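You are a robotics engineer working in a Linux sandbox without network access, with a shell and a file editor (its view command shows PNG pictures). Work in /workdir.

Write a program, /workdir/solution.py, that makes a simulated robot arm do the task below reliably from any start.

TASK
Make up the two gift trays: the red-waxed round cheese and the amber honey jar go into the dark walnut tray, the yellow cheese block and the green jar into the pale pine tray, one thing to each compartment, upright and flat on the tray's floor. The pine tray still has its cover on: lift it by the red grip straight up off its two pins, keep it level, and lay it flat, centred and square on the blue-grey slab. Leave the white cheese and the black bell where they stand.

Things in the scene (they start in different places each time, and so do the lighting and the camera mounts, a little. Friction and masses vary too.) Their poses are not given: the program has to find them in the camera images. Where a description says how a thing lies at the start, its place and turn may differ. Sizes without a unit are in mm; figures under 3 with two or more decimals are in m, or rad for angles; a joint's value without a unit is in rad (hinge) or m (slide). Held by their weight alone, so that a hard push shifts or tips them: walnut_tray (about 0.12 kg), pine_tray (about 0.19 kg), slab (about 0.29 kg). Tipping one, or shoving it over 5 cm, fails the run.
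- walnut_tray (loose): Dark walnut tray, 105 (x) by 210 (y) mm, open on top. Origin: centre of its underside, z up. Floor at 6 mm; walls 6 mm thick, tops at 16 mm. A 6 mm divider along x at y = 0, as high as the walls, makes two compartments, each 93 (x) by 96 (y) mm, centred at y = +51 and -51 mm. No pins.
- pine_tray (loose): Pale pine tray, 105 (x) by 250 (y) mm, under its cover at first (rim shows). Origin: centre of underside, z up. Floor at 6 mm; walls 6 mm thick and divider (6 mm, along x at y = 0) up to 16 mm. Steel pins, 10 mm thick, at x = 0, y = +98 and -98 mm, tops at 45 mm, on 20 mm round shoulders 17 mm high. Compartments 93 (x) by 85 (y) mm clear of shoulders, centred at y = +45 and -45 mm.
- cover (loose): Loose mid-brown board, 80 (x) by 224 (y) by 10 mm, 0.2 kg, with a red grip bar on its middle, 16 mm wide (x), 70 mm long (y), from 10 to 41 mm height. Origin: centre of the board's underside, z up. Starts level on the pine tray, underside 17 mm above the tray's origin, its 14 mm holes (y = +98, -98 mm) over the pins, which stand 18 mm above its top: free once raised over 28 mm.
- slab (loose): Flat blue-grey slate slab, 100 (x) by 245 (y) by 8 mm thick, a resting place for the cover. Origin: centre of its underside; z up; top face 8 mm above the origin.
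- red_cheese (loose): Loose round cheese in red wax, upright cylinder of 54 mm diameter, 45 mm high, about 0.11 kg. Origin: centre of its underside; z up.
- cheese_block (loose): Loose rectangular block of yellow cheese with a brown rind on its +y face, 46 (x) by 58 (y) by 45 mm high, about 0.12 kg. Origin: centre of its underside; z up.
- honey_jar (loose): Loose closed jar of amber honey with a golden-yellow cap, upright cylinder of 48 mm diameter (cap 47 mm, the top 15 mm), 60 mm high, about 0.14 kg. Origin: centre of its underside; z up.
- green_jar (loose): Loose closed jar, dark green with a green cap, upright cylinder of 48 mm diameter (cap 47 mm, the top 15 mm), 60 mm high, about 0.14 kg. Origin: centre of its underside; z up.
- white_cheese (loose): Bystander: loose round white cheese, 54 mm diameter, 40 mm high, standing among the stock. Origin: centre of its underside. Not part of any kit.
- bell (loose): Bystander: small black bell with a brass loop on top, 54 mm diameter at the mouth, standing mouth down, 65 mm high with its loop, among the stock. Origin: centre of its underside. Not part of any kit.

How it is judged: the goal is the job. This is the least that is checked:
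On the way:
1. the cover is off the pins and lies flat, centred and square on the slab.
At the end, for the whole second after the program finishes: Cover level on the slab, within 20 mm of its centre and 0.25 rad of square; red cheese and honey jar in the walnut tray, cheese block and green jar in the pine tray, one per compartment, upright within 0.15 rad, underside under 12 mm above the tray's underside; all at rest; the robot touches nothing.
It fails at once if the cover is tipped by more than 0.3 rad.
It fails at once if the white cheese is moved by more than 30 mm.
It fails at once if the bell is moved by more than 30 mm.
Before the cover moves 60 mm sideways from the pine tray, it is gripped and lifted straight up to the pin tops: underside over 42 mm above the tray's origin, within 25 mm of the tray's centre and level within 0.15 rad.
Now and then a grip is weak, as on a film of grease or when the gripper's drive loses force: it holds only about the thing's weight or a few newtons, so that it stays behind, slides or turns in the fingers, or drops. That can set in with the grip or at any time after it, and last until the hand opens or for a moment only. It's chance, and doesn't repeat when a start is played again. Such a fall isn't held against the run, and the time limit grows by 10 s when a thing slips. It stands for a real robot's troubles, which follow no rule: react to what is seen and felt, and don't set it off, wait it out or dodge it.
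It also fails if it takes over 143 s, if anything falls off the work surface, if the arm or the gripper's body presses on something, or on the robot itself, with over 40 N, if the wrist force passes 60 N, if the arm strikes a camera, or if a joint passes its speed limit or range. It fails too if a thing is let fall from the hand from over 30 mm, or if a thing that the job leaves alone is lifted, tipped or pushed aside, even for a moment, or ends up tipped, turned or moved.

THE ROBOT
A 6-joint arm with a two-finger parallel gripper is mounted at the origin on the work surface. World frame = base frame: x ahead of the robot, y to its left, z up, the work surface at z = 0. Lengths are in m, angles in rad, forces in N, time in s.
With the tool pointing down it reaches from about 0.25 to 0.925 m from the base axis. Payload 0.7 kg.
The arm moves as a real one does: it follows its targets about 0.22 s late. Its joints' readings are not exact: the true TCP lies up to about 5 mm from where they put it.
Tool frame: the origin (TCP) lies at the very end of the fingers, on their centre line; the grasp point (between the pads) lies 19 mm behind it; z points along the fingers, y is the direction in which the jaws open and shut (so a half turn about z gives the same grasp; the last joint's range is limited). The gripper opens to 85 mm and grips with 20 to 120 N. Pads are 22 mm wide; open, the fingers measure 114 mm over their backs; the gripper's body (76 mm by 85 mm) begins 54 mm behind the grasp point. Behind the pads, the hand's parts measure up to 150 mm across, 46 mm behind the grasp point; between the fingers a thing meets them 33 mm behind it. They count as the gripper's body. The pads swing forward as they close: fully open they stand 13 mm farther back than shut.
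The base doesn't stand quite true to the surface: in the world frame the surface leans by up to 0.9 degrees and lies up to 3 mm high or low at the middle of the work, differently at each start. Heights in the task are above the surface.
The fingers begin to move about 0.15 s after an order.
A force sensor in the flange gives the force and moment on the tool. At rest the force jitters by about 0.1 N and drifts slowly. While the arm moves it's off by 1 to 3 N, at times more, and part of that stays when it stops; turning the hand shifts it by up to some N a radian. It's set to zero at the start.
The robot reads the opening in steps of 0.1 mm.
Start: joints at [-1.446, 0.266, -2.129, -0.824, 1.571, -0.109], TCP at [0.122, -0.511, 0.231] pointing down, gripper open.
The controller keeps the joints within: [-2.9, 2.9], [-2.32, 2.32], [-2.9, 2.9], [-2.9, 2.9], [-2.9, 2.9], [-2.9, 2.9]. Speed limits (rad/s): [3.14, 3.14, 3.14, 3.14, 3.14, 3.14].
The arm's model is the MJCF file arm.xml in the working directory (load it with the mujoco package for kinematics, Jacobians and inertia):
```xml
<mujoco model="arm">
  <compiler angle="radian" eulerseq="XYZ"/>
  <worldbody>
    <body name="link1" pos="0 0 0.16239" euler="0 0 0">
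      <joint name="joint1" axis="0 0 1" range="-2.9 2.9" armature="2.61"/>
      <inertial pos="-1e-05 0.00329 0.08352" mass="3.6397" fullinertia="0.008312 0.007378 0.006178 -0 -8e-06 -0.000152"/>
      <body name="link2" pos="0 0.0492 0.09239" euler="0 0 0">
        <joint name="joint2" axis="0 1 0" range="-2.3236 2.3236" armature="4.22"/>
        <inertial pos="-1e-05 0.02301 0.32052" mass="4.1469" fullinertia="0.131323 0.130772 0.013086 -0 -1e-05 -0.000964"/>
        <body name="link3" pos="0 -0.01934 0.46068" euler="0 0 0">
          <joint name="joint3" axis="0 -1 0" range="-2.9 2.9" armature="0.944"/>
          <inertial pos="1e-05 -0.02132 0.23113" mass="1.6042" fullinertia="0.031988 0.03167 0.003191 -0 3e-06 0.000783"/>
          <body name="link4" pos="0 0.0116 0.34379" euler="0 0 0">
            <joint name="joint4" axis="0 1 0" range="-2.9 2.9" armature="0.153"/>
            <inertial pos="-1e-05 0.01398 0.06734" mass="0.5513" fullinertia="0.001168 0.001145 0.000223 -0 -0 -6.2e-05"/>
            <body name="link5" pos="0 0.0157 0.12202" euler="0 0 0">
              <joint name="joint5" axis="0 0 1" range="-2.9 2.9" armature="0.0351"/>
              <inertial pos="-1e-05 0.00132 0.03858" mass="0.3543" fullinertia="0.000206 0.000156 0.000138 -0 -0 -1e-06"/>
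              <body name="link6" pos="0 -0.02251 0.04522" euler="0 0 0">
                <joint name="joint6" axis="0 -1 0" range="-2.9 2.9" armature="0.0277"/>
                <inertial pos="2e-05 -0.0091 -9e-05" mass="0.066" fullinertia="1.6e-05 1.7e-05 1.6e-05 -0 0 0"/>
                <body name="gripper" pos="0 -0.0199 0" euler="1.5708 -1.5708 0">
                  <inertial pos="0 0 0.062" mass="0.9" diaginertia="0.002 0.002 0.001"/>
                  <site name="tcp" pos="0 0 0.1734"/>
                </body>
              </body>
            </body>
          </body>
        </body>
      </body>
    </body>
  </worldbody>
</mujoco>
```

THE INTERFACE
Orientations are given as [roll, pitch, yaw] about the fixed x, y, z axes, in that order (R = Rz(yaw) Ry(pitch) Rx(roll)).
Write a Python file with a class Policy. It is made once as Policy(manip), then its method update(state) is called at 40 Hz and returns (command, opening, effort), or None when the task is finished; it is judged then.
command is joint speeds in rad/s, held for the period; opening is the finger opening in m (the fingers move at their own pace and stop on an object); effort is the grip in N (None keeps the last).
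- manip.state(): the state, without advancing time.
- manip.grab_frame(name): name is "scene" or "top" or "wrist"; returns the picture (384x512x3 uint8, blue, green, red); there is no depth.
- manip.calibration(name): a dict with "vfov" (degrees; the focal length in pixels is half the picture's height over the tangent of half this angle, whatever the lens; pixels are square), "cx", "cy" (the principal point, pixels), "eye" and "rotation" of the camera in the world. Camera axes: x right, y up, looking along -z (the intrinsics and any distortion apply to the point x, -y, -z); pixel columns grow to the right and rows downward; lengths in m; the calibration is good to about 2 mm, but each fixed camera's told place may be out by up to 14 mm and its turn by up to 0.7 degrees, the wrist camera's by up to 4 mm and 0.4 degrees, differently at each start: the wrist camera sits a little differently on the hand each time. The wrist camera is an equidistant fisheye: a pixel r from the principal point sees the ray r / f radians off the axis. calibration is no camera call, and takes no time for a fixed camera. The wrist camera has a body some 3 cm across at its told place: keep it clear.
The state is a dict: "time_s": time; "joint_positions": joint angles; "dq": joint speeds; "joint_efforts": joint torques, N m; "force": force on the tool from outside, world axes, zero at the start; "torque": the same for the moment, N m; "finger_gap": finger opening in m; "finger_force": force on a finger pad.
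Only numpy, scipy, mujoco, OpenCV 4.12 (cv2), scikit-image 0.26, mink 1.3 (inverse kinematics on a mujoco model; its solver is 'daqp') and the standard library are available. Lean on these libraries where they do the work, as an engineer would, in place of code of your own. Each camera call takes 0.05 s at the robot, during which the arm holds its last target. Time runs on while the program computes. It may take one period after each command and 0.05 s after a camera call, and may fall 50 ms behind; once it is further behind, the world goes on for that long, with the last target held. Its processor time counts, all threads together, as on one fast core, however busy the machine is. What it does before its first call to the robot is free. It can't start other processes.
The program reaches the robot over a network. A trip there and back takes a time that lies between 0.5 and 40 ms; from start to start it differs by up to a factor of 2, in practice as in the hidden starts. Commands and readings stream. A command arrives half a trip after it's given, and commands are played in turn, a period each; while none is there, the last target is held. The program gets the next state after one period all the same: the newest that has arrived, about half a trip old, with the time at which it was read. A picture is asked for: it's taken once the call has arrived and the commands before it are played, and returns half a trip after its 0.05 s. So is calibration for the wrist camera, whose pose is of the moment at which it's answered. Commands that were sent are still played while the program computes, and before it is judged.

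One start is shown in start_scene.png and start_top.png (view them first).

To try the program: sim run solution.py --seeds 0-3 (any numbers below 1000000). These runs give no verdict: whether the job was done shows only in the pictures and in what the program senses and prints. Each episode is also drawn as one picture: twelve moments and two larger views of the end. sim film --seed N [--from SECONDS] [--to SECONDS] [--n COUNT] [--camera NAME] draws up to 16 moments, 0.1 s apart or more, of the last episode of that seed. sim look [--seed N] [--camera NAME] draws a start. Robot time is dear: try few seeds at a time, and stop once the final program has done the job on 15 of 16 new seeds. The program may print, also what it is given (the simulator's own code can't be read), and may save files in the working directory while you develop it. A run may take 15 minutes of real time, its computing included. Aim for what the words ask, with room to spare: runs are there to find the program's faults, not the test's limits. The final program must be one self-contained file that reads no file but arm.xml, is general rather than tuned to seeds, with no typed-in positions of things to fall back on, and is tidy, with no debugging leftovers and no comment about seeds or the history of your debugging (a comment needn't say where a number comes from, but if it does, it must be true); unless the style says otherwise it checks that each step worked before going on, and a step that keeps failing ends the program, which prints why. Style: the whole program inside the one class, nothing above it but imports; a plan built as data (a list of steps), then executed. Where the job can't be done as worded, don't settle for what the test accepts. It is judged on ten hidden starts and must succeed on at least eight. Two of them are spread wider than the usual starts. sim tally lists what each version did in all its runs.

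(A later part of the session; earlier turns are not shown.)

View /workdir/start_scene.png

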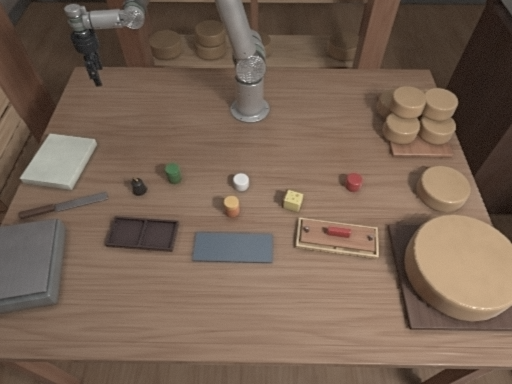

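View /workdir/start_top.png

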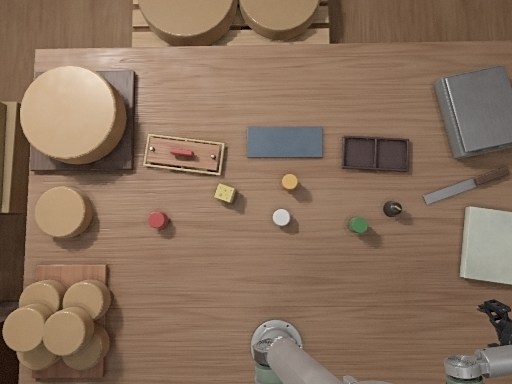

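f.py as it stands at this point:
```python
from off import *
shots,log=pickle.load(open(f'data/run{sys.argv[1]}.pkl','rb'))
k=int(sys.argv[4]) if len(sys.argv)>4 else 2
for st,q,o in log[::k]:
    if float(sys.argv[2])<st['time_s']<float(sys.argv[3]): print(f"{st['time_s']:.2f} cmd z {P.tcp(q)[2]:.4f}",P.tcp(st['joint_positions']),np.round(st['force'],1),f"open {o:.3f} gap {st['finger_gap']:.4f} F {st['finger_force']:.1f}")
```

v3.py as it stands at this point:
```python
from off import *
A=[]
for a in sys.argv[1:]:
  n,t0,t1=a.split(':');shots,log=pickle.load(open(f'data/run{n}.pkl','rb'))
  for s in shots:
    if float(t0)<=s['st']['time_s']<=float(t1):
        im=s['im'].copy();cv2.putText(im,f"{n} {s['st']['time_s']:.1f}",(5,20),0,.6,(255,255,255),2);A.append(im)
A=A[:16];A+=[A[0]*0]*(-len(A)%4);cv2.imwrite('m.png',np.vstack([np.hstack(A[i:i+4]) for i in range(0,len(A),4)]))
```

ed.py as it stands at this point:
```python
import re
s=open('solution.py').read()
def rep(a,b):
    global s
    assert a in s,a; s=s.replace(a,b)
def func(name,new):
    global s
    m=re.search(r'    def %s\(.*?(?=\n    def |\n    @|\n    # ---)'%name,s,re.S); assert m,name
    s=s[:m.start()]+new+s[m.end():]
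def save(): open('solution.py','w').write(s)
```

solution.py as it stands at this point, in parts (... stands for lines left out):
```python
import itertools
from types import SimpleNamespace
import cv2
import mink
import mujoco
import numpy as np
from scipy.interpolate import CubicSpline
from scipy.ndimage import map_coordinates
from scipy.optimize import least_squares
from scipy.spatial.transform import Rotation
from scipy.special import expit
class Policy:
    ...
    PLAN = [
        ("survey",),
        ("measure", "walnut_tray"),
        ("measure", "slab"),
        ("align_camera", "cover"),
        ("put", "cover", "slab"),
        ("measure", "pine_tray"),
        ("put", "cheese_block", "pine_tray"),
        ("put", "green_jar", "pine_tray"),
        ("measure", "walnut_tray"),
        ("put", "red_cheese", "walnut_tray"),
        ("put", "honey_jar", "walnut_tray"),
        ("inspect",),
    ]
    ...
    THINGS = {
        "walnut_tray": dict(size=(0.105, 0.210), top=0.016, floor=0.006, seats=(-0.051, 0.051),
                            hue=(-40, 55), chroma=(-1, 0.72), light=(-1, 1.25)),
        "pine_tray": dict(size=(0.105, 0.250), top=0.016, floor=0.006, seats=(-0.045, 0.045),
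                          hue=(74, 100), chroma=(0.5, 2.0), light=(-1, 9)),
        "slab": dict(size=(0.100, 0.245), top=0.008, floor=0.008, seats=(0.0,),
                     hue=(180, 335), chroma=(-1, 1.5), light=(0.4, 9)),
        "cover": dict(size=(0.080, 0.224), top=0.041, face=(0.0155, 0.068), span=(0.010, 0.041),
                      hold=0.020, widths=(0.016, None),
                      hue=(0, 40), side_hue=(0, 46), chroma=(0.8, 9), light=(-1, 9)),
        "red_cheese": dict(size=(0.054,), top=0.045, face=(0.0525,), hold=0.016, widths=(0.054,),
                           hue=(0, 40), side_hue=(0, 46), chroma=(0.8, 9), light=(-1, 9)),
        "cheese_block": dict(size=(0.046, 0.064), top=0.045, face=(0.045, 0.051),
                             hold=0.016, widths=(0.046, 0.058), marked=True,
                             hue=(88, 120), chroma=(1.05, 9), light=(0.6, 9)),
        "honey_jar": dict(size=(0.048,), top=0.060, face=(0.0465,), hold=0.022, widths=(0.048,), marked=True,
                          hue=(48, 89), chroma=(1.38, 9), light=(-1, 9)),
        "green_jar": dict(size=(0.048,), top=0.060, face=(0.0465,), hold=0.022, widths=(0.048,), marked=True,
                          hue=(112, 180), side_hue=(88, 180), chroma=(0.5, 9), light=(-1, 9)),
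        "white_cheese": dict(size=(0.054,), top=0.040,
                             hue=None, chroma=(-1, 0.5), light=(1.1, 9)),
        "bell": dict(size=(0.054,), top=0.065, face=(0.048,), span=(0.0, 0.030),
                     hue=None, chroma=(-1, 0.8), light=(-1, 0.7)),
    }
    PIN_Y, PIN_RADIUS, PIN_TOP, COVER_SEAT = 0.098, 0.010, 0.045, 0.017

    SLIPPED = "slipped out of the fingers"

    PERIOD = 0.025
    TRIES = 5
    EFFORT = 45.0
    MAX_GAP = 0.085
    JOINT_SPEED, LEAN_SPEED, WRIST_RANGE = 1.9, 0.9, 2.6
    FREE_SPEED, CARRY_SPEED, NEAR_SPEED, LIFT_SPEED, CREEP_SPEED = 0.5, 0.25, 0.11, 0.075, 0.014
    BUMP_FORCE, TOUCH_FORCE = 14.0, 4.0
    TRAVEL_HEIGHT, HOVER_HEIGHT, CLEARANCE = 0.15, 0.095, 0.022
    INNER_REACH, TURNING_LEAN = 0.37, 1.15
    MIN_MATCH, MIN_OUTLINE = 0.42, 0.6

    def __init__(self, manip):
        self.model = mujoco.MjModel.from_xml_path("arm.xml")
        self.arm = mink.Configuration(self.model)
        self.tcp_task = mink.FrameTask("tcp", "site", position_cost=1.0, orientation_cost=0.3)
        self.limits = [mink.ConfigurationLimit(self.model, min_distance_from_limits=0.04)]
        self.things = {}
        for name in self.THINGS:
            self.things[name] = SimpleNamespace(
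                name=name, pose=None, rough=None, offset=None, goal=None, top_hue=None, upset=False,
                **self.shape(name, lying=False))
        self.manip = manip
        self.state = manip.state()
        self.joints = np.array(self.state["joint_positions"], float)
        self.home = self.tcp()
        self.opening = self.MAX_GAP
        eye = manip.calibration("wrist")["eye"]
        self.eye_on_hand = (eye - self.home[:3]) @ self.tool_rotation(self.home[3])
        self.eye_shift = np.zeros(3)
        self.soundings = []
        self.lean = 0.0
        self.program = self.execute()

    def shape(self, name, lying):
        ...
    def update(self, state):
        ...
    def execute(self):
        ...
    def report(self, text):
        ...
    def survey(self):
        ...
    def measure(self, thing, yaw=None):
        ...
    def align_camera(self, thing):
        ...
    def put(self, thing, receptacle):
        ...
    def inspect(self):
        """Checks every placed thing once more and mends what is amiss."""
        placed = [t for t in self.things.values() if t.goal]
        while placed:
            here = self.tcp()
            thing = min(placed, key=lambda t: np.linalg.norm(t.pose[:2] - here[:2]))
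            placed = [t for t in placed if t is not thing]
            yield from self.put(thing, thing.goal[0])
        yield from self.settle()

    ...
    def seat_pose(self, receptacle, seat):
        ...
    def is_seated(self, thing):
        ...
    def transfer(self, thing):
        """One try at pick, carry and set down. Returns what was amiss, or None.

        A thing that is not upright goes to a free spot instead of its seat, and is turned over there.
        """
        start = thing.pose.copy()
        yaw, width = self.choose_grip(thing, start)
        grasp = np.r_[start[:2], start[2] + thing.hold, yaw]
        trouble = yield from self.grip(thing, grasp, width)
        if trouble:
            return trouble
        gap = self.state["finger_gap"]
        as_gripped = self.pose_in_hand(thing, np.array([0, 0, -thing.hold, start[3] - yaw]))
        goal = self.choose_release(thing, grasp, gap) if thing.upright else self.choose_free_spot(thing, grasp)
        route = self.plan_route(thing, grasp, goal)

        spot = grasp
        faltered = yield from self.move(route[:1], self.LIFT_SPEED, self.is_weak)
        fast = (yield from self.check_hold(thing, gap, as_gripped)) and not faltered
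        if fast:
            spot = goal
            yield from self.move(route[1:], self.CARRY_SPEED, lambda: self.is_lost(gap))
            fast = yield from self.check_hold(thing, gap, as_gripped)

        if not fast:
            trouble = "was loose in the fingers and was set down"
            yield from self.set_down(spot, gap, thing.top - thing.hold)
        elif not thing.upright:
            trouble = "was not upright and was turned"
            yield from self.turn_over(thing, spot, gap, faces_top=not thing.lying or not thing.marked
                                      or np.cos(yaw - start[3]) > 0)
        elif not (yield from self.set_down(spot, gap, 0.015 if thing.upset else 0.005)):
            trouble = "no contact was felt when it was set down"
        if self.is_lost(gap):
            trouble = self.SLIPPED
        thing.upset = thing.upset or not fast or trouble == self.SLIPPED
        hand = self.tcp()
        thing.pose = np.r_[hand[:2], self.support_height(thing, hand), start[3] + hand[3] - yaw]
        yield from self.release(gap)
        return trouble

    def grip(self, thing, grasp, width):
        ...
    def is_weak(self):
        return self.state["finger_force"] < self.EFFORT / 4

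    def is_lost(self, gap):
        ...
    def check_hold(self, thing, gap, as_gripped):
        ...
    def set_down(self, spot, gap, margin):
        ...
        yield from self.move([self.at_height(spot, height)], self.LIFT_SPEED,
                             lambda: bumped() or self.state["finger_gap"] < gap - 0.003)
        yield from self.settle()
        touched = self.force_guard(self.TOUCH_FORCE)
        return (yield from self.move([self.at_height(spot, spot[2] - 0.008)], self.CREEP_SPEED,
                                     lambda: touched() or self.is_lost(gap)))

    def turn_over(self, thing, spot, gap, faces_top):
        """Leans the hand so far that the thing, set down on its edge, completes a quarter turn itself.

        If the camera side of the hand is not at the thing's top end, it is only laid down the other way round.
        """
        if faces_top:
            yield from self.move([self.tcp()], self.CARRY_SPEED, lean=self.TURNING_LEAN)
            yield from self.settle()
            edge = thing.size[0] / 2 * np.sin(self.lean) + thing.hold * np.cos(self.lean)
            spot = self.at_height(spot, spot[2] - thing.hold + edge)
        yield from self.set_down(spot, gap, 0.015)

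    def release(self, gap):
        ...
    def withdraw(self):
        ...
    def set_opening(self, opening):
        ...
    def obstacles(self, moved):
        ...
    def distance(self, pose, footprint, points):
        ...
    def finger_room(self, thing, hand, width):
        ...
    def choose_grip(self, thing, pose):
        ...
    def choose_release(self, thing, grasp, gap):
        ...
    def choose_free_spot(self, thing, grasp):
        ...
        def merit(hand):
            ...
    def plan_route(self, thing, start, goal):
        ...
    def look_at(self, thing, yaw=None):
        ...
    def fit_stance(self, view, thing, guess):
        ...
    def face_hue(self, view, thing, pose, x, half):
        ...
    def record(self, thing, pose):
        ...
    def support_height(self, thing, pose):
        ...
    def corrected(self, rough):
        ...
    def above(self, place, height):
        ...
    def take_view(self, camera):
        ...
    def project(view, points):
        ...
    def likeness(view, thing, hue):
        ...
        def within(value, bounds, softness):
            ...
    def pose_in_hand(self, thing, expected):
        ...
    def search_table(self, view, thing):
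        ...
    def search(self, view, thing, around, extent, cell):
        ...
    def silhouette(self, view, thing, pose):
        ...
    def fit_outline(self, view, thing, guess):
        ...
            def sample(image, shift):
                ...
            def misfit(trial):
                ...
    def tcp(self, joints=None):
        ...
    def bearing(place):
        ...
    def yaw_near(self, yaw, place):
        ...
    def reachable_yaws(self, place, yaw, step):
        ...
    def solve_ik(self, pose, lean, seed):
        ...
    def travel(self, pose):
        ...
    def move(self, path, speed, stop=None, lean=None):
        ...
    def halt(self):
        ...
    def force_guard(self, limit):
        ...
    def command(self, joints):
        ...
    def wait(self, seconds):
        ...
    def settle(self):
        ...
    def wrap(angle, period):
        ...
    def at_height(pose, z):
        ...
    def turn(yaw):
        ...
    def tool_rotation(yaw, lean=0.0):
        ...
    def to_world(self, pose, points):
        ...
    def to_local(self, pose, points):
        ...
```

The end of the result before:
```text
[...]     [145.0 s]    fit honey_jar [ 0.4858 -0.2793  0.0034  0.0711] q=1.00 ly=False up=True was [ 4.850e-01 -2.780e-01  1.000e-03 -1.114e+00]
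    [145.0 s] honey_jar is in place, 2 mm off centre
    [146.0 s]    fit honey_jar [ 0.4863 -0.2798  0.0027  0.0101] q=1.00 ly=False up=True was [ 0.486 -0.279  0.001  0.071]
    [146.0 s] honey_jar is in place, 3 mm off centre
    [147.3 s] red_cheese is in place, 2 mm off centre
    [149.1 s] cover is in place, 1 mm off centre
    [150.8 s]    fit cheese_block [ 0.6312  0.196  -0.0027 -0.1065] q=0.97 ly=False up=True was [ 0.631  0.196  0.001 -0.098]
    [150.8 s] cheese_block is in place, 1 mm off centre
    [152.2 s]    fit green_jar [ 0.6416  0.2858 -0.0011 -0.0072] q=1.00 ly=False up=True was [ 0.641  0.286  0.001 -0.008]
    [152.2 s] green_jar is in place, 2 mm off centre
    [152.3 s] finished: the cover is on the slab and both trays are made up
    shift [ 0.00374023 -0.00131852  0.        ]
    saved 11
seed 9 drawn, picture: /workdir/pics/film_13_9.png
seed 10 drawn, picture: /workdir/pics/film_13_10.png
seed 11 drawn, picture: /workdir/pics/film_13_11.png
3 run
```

```bash
cd /workdir; python3 f.py 10 30.5 34 6; echo; python3 f.py 11 29.5 33 6; python3 v3.py 10:28:38 11:60:61 11:116:128
```

View /workdir/m.png

```text
30.63 cmd z 0.0655 [0.3512 0.3574 0.0927 0.8771] [-3.6  3.5 -0.6] open 0.072 gap 0.0719 F 0.0
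30.78 cmd z 0.0492 [0.352  0.358  0.0788 0.8771] [-4.1  3.8  0. ] open 0.072 gap 0.0719 F 0.0
30.93 cmd z 0.0328 [0.3519 0.3579 0.0627 0.8771] [-3.   3.7  0. ] open 0.072 gap 0.0719 F 0.0
31.08 cmd z 0.0201 [0.3518 0.3579 0.0463 0.8771] [-4.3  2.7  0.4] open 0.072 gap 0.0719 F 0.0
31.23 cmd z 0.0192 [0.3515 0.3576 0.0305 0.8771] [-4.5  3.9 -0.9] open 0.072 gap 0.0719 F 0.0
31.38 cmd z 0.0192 [0.3502 0.3565 0.0219 0.877 ] [-4.9  3.2 -0.6] open 0.072 gap 0.0719 F 0.0
31.53 cmd z 0.0192 [0.35   0.3564 0.0204 0.8772] [-5.1  3.8  0.4] open 0.072 gap 0.0719 F 0.0
31.68 cmd z 0.0192 [0.3499 0.3563 0.0201 0.8771] [-4.9  3.5  0.1] open 0.000 gap 0.0719 F 0.0
31.83 cmd z 0.0192 [0.3498 0.3562 0.0199 0.8771] [-5.2  3.1 -0.5] open 0.000 gap 0.0627 F 0.0
31.98 cmd z 0.0192 [0.35   0.3563 0.0201 0.8771] [-4.5  3.7  0. ] open 0.000 gap 0.0452 F 46.8
32.23 cmd z 0.0195 [0.35   0.3563 0.0201 0.8771] [-3.6  3.6  0.1] open 0.000 gap 0.0452 F 46.8
32.38 cmd z 0.0275 [0.3499 0.3563 0.02   0.8771] [-3.5  3.5 -0.6] open 0.000 gap 0.0458 F 11.8
32.53 cmd z 0.0200 [0.3485 0.3551 0.0195 0.877 ] [-5.1  4.2 -1.4] open 0.000 gap 0.0458 F 8.8
32.68 cmd z 0.0200 [0.3487 0.3553 0.0201 0.8771] [-4.6  3.5 -1.1] open 0.000 gap 0.0458 F 8.6
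32.83 cmd z 0.0200 [0.3497 0.3561 0.0211 0.8771] [-3.8  3.1 -1.7] open 0.000 gap 0.0458 F 8.3
32.98 cmd z 0.0200 [0.3501 0.3564 0.0214 0.8771] [-4.2  2.9 -1.2] open 0.000 gap 0.0450 F 46.7
33.24 cmd z 0.0200 [0.3503 0.3566 0.0214 0.8771] [-4.9  1.3  6.1] open 0.000 gap 0.0450 F 47.6
33.39 cmd z 0.0200 [0.3502 0.3565 0.0213 0.8771] [-5.1  1.2  6.1] open 0.000 gap 0.0450 F 47.6
33.54 cmd z 0.0200 [0.3503 0.3566 0.0214 0.8771] [-5.   1.4  6.2] open 0.000 gap 0.0450 F 47.6
33.69 cmd z 0.0200 [0.3503 0.3566 0.0214 0.877 ] [-5.2  1.3  6.2] open 0.000 gap 0.0450 F 47.6
33.84 cmd z 0.0200 [0.3503 0.3565 0.0213 0.8771] [-4.9  1.5  6.2] open 0.000 gap 0.0450 F 47.6
33.99 cmd z 0.0200 [0.3503 0.3566 0.0213 0.8771] [-5.   1.2  6.2] open 0.000 gap 0.0450 F 47.6

29.59 cmd z 0.0280 [ 0.5059  0.0016  0.0566 -1.512 ] [-0.  -0.3  0.6] open 0.072 gap 0.0719 F 0.0
29.74 cmd z 0.0136 [ 0.5058  0.0016  0.0403 -1.512 ] [-0.7  0.6  0.2] open 0.072 gap 0.0719 F 0.0
29.89 cmd z 0.0116 [ 0.5052  0.0016  0.0242 -1.512 ] [-0.8  0.   0.4] open 0.072 gap 0.0719 F 0.0
30.04 cmd z 0.0116 [ 0.5042  0.0017  0.0142 -1.512 ] [-1.1 -0.2  0.2] open 0.072 gap 0.0719 F 0.0
30.19 cmd z 0.0116 [ 0.5044  0.0017  0.0123 -1.5121] [-1.2 -0.1  0.1] open 0.072 gap 0.0719 F 0.0
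30.34 cmd z 0.0116 [ 0.5046  0.0017  0.0121 -1.512 ] [-1.  -0.5  0.4] open 0.000 gap 0.0719 F 0.0
30.49 cmd z 0.0116 [ 0.5047  0.0016  0.0119 -1.5121] [-0.8  0.1  0.2] open 0.000 gap 0.0662 F 0.0
30.64 cmd z 0.0116 [ 0.5057  0.0015  0.0123 -1.5121] [0.5 0.3 0.3] open 0.000 gap 0.0453 F 46.8
30.90 cmd z 0.0117 [ 0.5061  0.0015  0.0123 -1.512 ] [-0.3  0.2 -0.3] open 0.000 gap 0.0456 F 35.1
31.05 cmd z 0.0123 [ 0.5061  0.0015  0.0123 -1.512 ] [-0.7  0.1  0.1] open 0.000 gap 0.0460 F 2.7
31.20 cmd z 0.0123 [ 0.5061  0.0015  0.0123 -1.5121] [-0.7  0.   0. ] open 0.000 gap 0.0460 F 2.7
31.35 cmd z 0.0123 [ 0.506   0.0015  0.0123 -1.5121] [-0.7  0.2  0.1] open 0.000 gap 0.0460 F 2.7
31.50 cmd z 0.0123 [ 0.5061  0.0015  0.0123 -1.5121] [-0.8  0.2  0.1] open 0.000 gap 0.0460 F 2.7
31.65 cmd z 0.0120 [ 0.5061  0.0015  0.0121 -1.512 ] [-0.2 -0.1  0.5] open 0.000 gap 0.0460 F 2.6
31.80 cmd z 0.0100 [ 0.5061  0.0015  0.0121 -1.5121] [ 0.7 -0.1  0.8] open 0.000 gap 0.0460 F 2.7
31.95 cmd z 0.0080 [ 0.5061  0.0015  0.0121 -1.512 ] [ 0.5 -0.1  0.8] open 0.000 gap 0.0460 F 2.7
32.10 cmd z 0.0059 [ 0.506   0.0015  0.0109 -1.5121] [ 0.1 -0.6  1.1] open 0.000 gap 0.0460 F 2.3
32.25 cmd z 0.0039 [ 0.506   0.0015  0.0083 -1.512 ] [-0.2 -0.2  0.5] open 0.000 gap 0.0460 F 2.3
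32.40 cmd z 0.0036 [ 0.506   0.0015  0.0059 -1.512 ] [-0.1 -0.6  1.1] open 0.000 gap 0.0460 F 2.5
32.55 cmd z 0.0036 [ 0.5059  0.0015  0.0045 -1.512 ] [-0.4  0.2  0.3] open 0.000 gap 0.0460 F 2.7
32.70 cmd z 0.0036 [ 0.5059  0.0015  0.0041 -1.512 ] [0.1 0.  1.1] open 0.065 gap 0.0460 F 2.7
32.85 cmd z 0.0036 [ 0.5058  0.0015  0.004  -1.512 ] [-0.5  0.1  0.8] open 0.065 gap 0.0592 F 0.0
```

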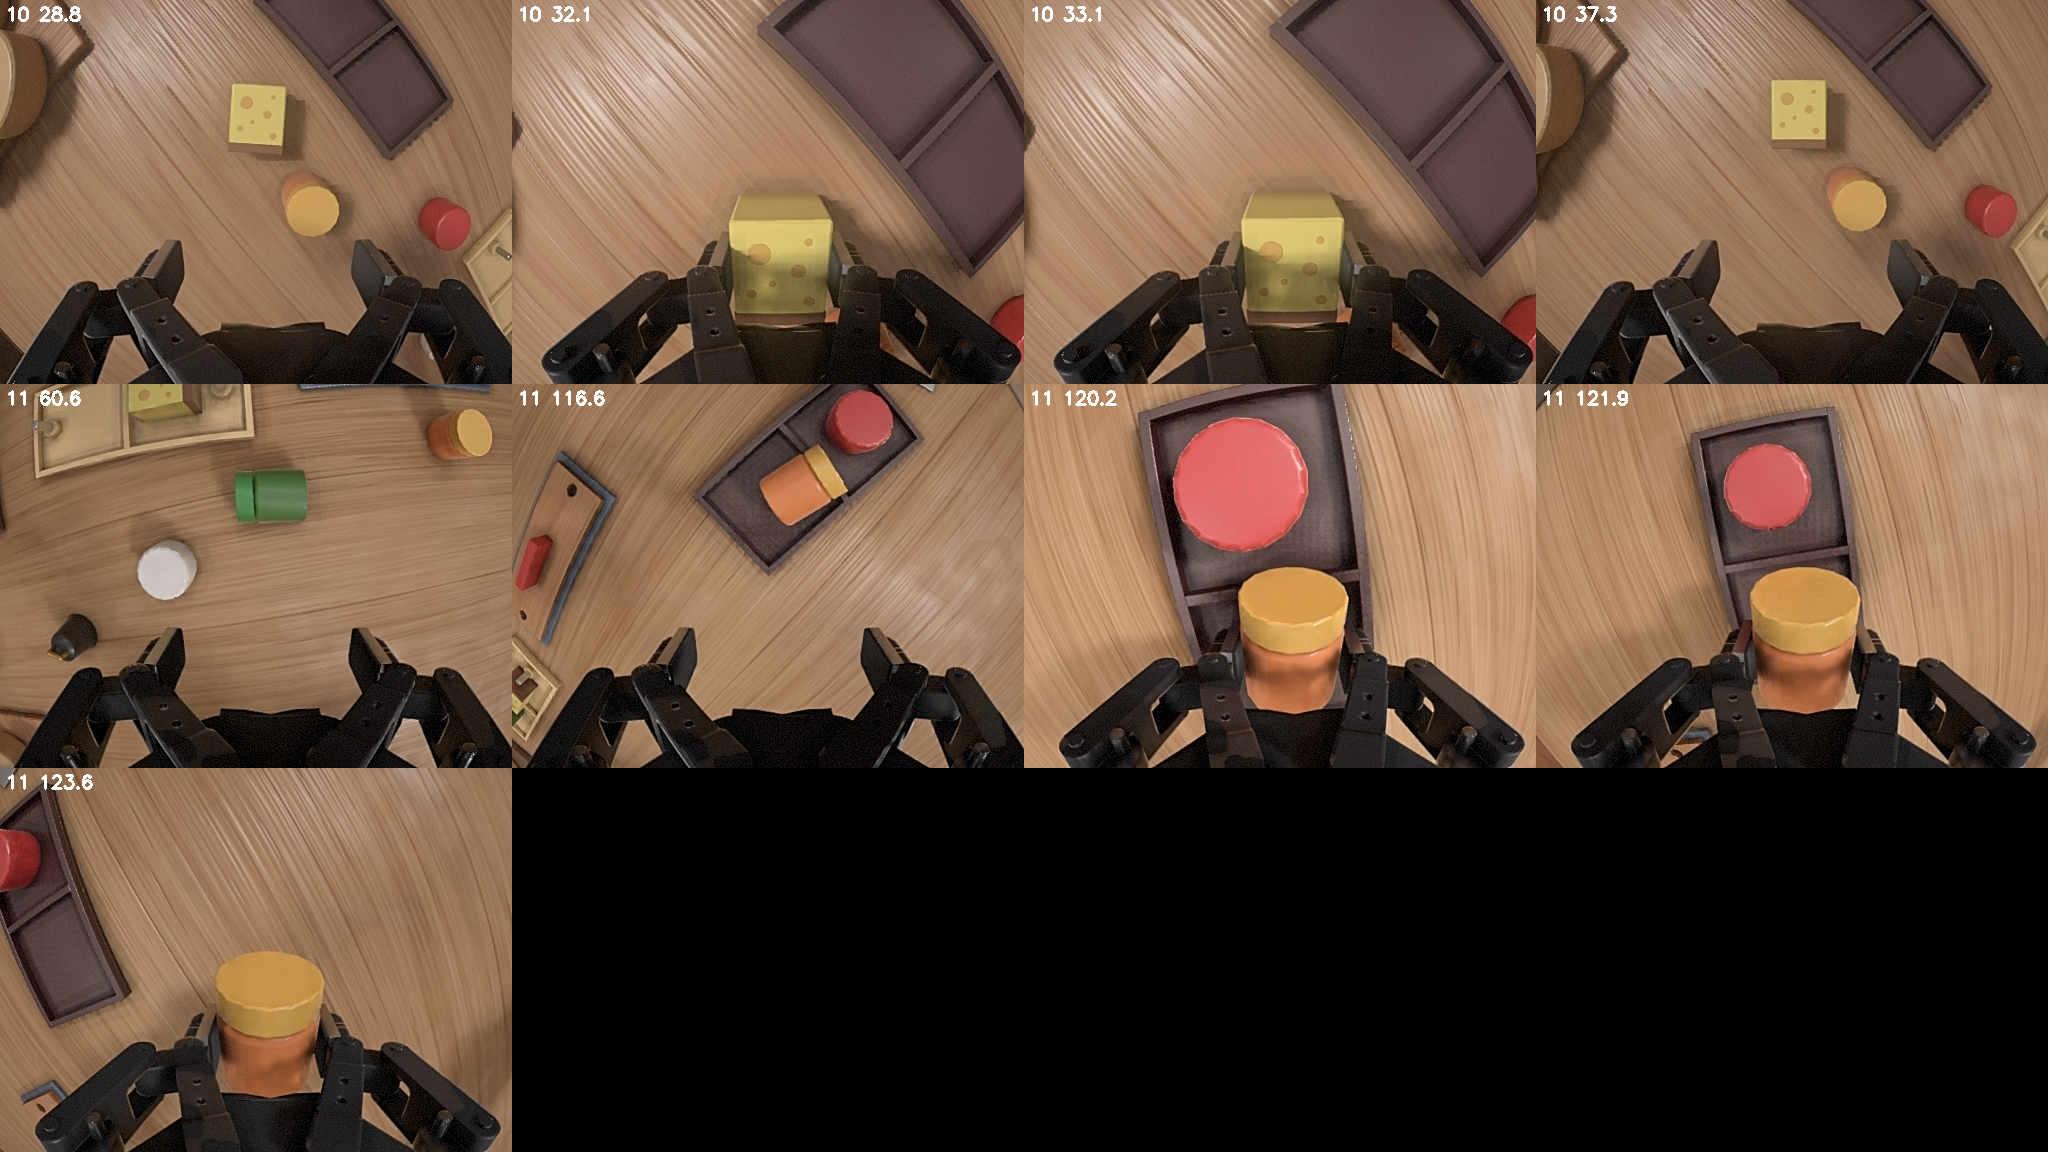

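```bash
cd /workdir; python3 - <<'E'
from ed import *
rep('self.state["finger_force"] < self.EFFORT / 4','self.state["finger_force"] < self.EFFORT / 2')
rep("spot[2] - thing.hold + edge)\n        yield from self.set_down(spot, gap, 0.015)","spot[2] - thing.hold + edge - 0.004)\n        yield from self.set_down(spot, gap, 0.02)")
rep('''        while placed:
            here''','''        while placed:
            if self.state["time_s"] > self.TIME_LIMIT - 6:
                self.report("no time is left for the second check")
                break
            here''')
rep("    PERIOD = 0.025\n","    PERIOD, TIME_LIMIT = 0.025, 143.0\n")
rep("""    MIN_MATCH, MIN_OUTLINE = 0.42, 0.6
""","""    MIN_MATCH, MIN_OUTLINE = 0.42, 0.6  # least template score, least share of an outline on edges
""")
rep("""    INNER_REACH, TURNING_LEAN = 0.37, 1.15
""","""    INNER_REACH = 0.37  # things are kept this far from the base, where the hand can take them again
    TURNING_LEAN = 1.15
""")
rep('''        self.eye_shift = np.zeros(3)
        self.soundings = []
''','''        self.eye_shift = np.zeros(3)
        self.soundings = []  # measured points of the surface: x, y, z and the doubt in z
''')
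rep('''        self.things = {}
''','''        # rough: pose by the top camera; offset: its error; goal: receptacle and seat; upset: has slipped.
        self.things = {}
''')
rep('''            yield from self.turn_over(thing, spot, gap, faces_top=not thing.lying or not thing.marked
                                      or np.cos(yaw - start[3]) > 0)
''','''            backwards = thing.lying and thing.marked and np.cos(yaw - start[3]) < 0
            yield from self.turn_over(thing, spot, gap, backwards)
''')
rep("def turn_over(self, thing, spot, gap, faces_top):","def turn_over(self, thing, spot, gap, backwards):")
rep("If the camera side of the hand is not at the thing's top end, it is only laid down the other way round.","A jar held backwards would land on its cap: it is only laid down where it can be taken the right way.")
rep("if faces_top:","if not backwards:")
save()
E
sed -n '/def set_down/,/def record/p' solution.py; awk 'length>118' solution.py; sim run solution.py --seeds 100-103
```

```text
    def set_down(self, spot, gap, margin):
        """Lowers the held thing, creeping over the last margin. Returns whether it was felt to touch."""
        if self.is_lost(gap):
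            return False
        bumped = self.force_guard(self.BUMP_FORCE / 2)
        height = min(spot[2] + margin, self.tcp()[2])
        yield from self.move([self.at_height(spot, height)], self.LIFT_SPEED,
                             lambda: bumped() or self.state["finger_gap"] < gap - 0.003)
        yield from self.settle()
        touched = self.force_guard(self.TOUCH_FORCE)
        return (yield from self.move([self.at_height(spot, spot[2] - 0.008)], self.CREEP_SPEED,
                                     lambda: touched() or self.is_lost(gap)))

    def turn_over(self, thing, spot, gap, backwards):
        """Leans the hand so far that the thing, set down on its edge, completes a quarter turn itself.

        A jar held backwards would land on its cap: it is only laid down where it can be taken the right way.
        """
        if not backwards:
            yield from self.move([self.tcp()], self.CARRY_SPEED, lean=self.TURNING_LEAN)
            yield from self.settle()
            edge = thing.size[0] / 2 * np.sin(self.lean) + thing.hold * np.cos(self.lean)
            spot = self.at_height(spot, spot[2] - thing.hold + edge - 0.004)
        yield from self.set_down(spot, gap, 0.02)

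    def release(self, gap):
        yield from self.set_opening(self.MAX_GAP if self.lean else min(self.MAX_GAP, gap + 0.020))
        if self.lean:
            here = self.tcp()
            back = self.tool_rotation(here[3], self.lean) @ [0, 0, -0.07]
            yield from self.move([here + np.r_[back, 0]], self.NEAR_SPEED)
        yield from self.withdraw()

    def withdraw(self):
        """Rises clear of everything and points the hand straight down."""
        here = self.tcp()
        clear = self.at_height(here, max(here[2], self.above(here, self.HOVER_HEIGHT)))
        yield from self.move([clear], self.CARRY_SPEED)
        if self.lean:
            yield from self.move([clear], self.CARRY_SPEED, lean=0.0)

    def set_opening(self, opening):
        """Orders the fingers and waits until they have stopped."""
        self.opening = opening
        yield from self.wait(0.3)
        for _ in range(20):
            before = self.state["finger_gap"]
            yield from self.wait(0.1)
            if abs(self.state["finger_gap"] - before) < 0.0003:
                return

    # ---------------------------------------------------------------- keeping clear

    def obstacles(self, moved):
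        """Everything but the moved thing, as (pose, footprint, height of the top)."""
        found = [(t.pose, t.size, t.pose[2] + t.top) for t in self.things.values() if t is not moved]
        pine = self.things["pine_tray"].pose
        for y in (-self.PIN_Y, self.PIN_Y):
            pin = np.r_[self.to_world(pine, [0, y, 0]), 0]
            found.append((pin, (2 * self.PIN_RADIUS,), pin[2] + self.PIN_TOP))
        return found

    def distance(self, pose, footprint, points):
        """Signed horizontal distance of points from a disc or rectangle."""
        local = np.abs((points[..., :2] - pose[:2]) @ self.turn(pose[3])[:2, :2])
        if len(footprint) == 1:
            return np.linalg.norm(local, axis=-1) - footprint[0] / 2
        beyond = local - np.array(footprint) / 2
        return np.linalg.norm(np.maximum(beyond, 0), axis=-1) + np.minimum(beyond.max(-1), 0)

    def finger_room(self, thing, hand, width):
        """Room around the opened fingers at a hand pose, capped where it is ample."""
        corners = [(x, side * (width / 2 + y), 0) for x in (-0.015, 0.015) for side in (-1, 1)
                   for y in (0.0, 0.020, 0.040)]
        points = self.to_world(hand, corners)
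        return min([0.025] + [self.distance(pose, footprint, points).min()
                              for pose, footprint, top in self.obstacles(thing) if top > hand[2] - 0.003])

    def choose_grip(self, thing, pose):
        """The hand's yaw and the gripped width that leave the fingers most room."""
        if len(thing.size) == 1:
            options = [(yaw, thing.widths[0]) for yaw in self.reachable_yaws(pose, 0.0, np.pi / 18)]
        else:
            options = [(yaw, width) for across, width in zip((np.pi / 2, 0.0), thing.widths) if width
                       for yaw in self.reachable_yaws(pose, pose[3] + across, np.pi)]
        if not thing.upright:
            widest = max(width for _, width in options)
            options = [o for o in options if o[1] == widest]
        if thing.lying and thing.marked:
            options = [max(options, key=lambda o: np.cos(o[0] - pose[3]))]
        now = self.tcp()[3]
        return max(options, key=lambda o: self.finger_room(
            thing, np.r_[pose[:2], pose[2] + thing.hold, o[0]], o[1]) - 0.002 * abs(o[0] - now))

    def choose_release(self, thing, grasp, gap):
        """The hand pose that puts the held thing square on its seat with most room for the fingers."""
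        seat = self.seat_pose(*thing.goal)
        step = np.pi if thing.name == "cover" else np.pi / 2
        hands = [np.r_[seat[:2], seat[2] + thing.hold, yaw]
                 for yaw in self.reachable_yaws(seat, seat[3] + np.pi / 2, step)]
        return max(hands, key=lambda h: self.finger_room(thing, h, gap) - 0.002 * abs(h[3] - grasp[3]))

    def choose_free_spot(self, thing, grasp):
        """A hand pose over bare table near the base, with room for the hand to lean over sideways."""
        def merit(hand):
            swept = self.to_world(hand, [(x, 0, 0) for x in (0.0, -0.06, -0.12)])
            room = min(self.distance(pose, footprint, swept).min() for pose, footprint, _ in self.obstacles(thing))
            return min(room, 0.12) - 0.05 * np.linalg.norm(hand[:2] - grasp[:2]) - 0.003 * abs(hand[3] - grasp[3])

        places = itertools.product(np.linspace(self.INNER_REACH, 0.55, 5), np.linspace(-0.5, 0.5, 11), (-np.pi / 2, np.pi / 2))
        hand = max((np.r_[r * np.cos(a), r * np.sin(a), 0, a + side] for r, a, side in places), key=merit)
        return self.at_height(hand, self.above(hand, thing.hold))

    def plan_route(self, thing, start, goal):
        """A level curve that passes over other things as little as it can, and clears those it nears."""
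        u = np.linspace(0, 1, 30)[:, None]
        line = start + u * (goal - start)
        chord = goal[:2] - start[:2]
        across = np.array([-chord[1], chord[0], 0, 0]) / (np.linalg.norm(chord) + 1e-9)
        bends = np.linspace(-1, 1, 9) * min(0.28, np.linalg.norm(chord))
        routes = np.array([line + 3 * u * (1 - u) * ((1 - u) * a + u * b) * across
                           for a in bends for b in bends])
        radius = (max(thing.size) if thing.lying else thing.size[0]) / 2 + 0.012
        along = np.linspace(-1, 1, 5) * (thing.size[-1] - thing.size[0]) / 2
        heading = routes[..., 3] - start[3] + thing.pose[3]
        axis = np.stack([-np.sin(heading), np.cos(heading)], -1)
        discs = routes[..., None, :2] + along[:, None] * axis[..., None, :]

        reach = np.linalg.norm(routes[..., :2], axis=-1)
        farthest = max(np.linalg.norm(start[:2]), np.linalg.norm(goal[:2]))
        risk = 40 * np.maximum(reach - farthest - 0.03, 0) + 200 * np.maximum(self.INNER_REACH - reach, 0)
        heights = np.full(len(routes), max(start[2], goal[2]) - thing.hold + 0.022)
        for pose, footprint, top in self.obstacles(thing):
            room = self.distance(pose, footprint, discs).min(-1) - radius
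            risk += 200 * (top - pose[2]) * np.clip(0.5 - room / 0.03, 0, 1)
            heights = np.where(room.min(-1) < 0.012, np.maximum(heights, top), heights)
        lengths = np.linalg.norm(np.diff(routes[..., :2], axis=1), axis=-1)
        best = np.argmin((lengths * (1 + risk[:, 1:])).sum(1))
        return [self.at_height(p, heights[best] + self.CLEARANCE + thing.hold) for p in routes[best]]

    # ---------------------------------------------------------------- seeing

    def look_at(self, thing, yaw=None):
        """Brings the wrist camera straight over a thing and updates its pose. False if not seen."""
        guess = thing.pose
        for _ in range(3):
            if yaw is not None:
                facing = yaw
            elif thing.seats:
                facing = min(self.reachable_yaws(guess, guess[3], np.pi), key=abs)
            else:
                facing, _ = self.choose_grip(thing, guess)
            hand = np.r_[guess[:2], self.above(guess, self.TRAVEL_HEIGHT), facing]
            hand[:2] -= (self.tool_rotation(facing) @ self.eye_on_hand)[:2]
            hand[:2] *= max(1.0, (self.INNER_REACH - 0.06) / np.linalg.norm(hand[:2]))
            yield from self.travel(hand)
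            yield from self.settle()
            view = self.take_view("wrist")
            guess = self.search(view, thing, guess, (0.16, 0.2) if thing.seats else (0.15, 0.15), 0.002)
            if guess is None:
                return False
            if np.linalg.norm(guess[:2] - view.eye[:2]) < 0.035:
                pose, outline = self.fit_stance(view, thing, guess)
                if outline >= self.MIN_OUTLINE:
                    self.record(thing, pose)
                    return True
        return False

    def fit_stance(self, view, thing, guess):
        """Fits the outline and finds out which way up the thing is. Returns as fit_outline does."""
        vars(thing).update(self.shape(thing.name, lying=False))
        pose, outline = self.fit_outline(view, thing, guess)
        if len(thing.size) == 1 and outline < 0.85:
            fallen = SimpleNamespace(**self.shape(thing.name, lying=True))
            fits = [self.fit_outline(view, fallen, np.r_[guess[:3], yaw]) for yaw in np.arange(6) * np.pi / 6]
            best = max(fits, key=lambda fit: fit[1])
            if best[1] > outline:
                vars(thing).update(vars(fallen))
                pose, outline = best
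                # Both jars' caps have a higher hue than their bodies.
                pose[3] += np.pi * np.argmax([self.face_hue(view, thing, pose, x, 0.004) for x in (0.022, -0.022)])
        if thing.marked and not thing.lying:
            hue = self.face_hue(view, thing, pose, 0.0, 0.015)
            if not thing.upset:
                thing.top_hue = hue
            thing.upright = thing.top_hue is None or abs(hue - thing.top_hue) < 5
        return pose, outline

    def face_hue(self, view, thing, pose, x, half):
        """The low end of the hues in a square patch on a thing's upper side."""
        grid = np.linspace(-half, half, 21)
        pixels = self.project(view, self.to_world(pose, list(itertools.product(grid + x, grid, [thing.top]))))
        return np.percentile(map_coordinates(view.hue, pixels.T[::-1], order=0, mode="nearest"), 4)

    def record(self, thing, pose):
        places = itertools.product(np.linspace(self.INNER_REACH, 0.55, 5), np.linspace(-0.5, 0.5, 11), (-np.pi / 2, np.pi / 2))
seed 100: ran (108.43 s, 5.23 s of it while the program computed)
  peaks (forces smoothed over 0.04 s; joint_speed as a share of its limit): {'wrist_N': 19.36, 'joint_speed': 0.58}
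  printed:
    [ 18.9 s] cover: was loose in the fingers and was set down
    [ 31.9 s] cover is in place, 1 mm off centre
    [ 45.4 s] cheese_block: was loose in the fingers and was set down
    [ 58.4 s] cheese_block is in place, 3 mm off centre
    [ 71.1 s] green_jar is in place, 2 mm off centre
    [ 86.7 s] red_cheese is in place, 1 mm off centre
    [ 99.7 s] honey_jar is in place, 3 mm off centre
    [100.9 s] honey_jar is in place, 3 mm off centre
    [102.2 s] red_cheese is in place, 0 mm off centre
    [103.7 s] cover is in place, 1 mm off centre
    [105.6 s] cheese_block is in place, 2 mm off centre
    [106.9 s] green_jar is in place, 2 mm off centre
    [107.1 s] finished: the cover is on the slab and both trays are made up
seed 101: ran (92.62 s, 5.25 s of it while the program computed)
  peaks (forces smoothed over 0.04 s; joint_speed as a share of its limit): {'wrist_N': 11.59, 'joint_speed': 0.59}
  printed:
    [ 24.9 s] cover is in place, 1 mm off centre
    [ 39.4 s] cheese_block is in place, 2 mm off centre
    [ 53.3 s] green_jar is in place, 2 mm off centre
    [ 69.0 s] red_cheese is in place, 1 mm off centre
    [ 84.4 s] honey_jar is in place, 2 mm off centre
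    [ 85.1 s] honey_jar is in place, 2 mm off centre
    [ 86.4 s] red_cheese is in place, 1 mm off centre
    [ 87.9 s] cheese_block is in place, 2 mm off centre
    [ 89.2 s] green_jar is in place, 2 mm off centre
    [ 91.0 s] cover is in place, 2 mm off centre
    [ 91.3 s] finished: the cover is on the slab and both trays are made up
seed 102: ran (93.97 s, 5.08 s of it while the program computed)
  peaks (forces smoothed over 0.04 s; joint_speed as a share of its limit): {'wrist_N': 9.37, 'joint_speed': 0.59}
  printed:
    [ 24.8 s] cover is in place, 2 mm off centre
    [ 40.0 s] cheese_block is in place, 2 mm off centre
    [ 54.4 s] green_jar is in place, 1 mm off centre
    [ 69.2 s] red_cheese is in place, 1 mm off centre
    [ 84.5 s] honey_jar: was loose in the fingers and was set down
    [ 85.6 s] honey_jar is in place, 2 mm off centre
    [ 86.3 s] honey_jar is in place, 2 mm off centre
    [ 87.8 s] cover is in place, 2 mm off centre
    [ 89.6 s] red_cheese is in place, 1 mm off centre
    [ 91.1 s] cheese_block is in place, 2 mm off centre
    [ 92.5 s] green_jar is in place, 1 mm off centre
    [ 92.6 s] finished: the cover is on the slab and both trays are made up
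seed 103: ran (92.63 s, 4.89 s of it while the program computed)
  peaks (forces smoothed over 0.04 s; joint_speed as a share of its limit): {'wrist_N': 11.23, 'joint_speed': 0.59}
  printed:
    [ 23.9 s] cover is in place, 2 mm off centre
    [ 38.9 s] cheese_block is in place, 2 mm off centre
    [ 51.9 s] green_jar is in place, 2 mm off centre
    [ 68.9 s] red_cheese is in place, 2 mm off centre
    [ 83.9 s] honey_jar is in place, 1 mm off centre
    [ 85.1 s] red_cheese is in place, 2 mm off centre
    [ 86.4 s] honey_jar is in place, 2 mm off centre
    [ 88.2 s] cover is in place, 2 mm off centre
    [ 89.8 s] cheese_block is in place, 1 mm off centre
    [ 91.1 s] green_jar is in place, 2 mm off centre
    [ 91.3 s] finished: the cover is on the slab and both trays are made up
seed 100 drawn, picture: /workdir/pics/film_17_100.png
seed 101 drawn, picture: /workdir/pics/film_17_101.png
seed 102 drawn, picture: /workdir/pics/film_17_102.png
seed 103 drawn, picture: /workdir/pics/film_17_103.png
4 run
```

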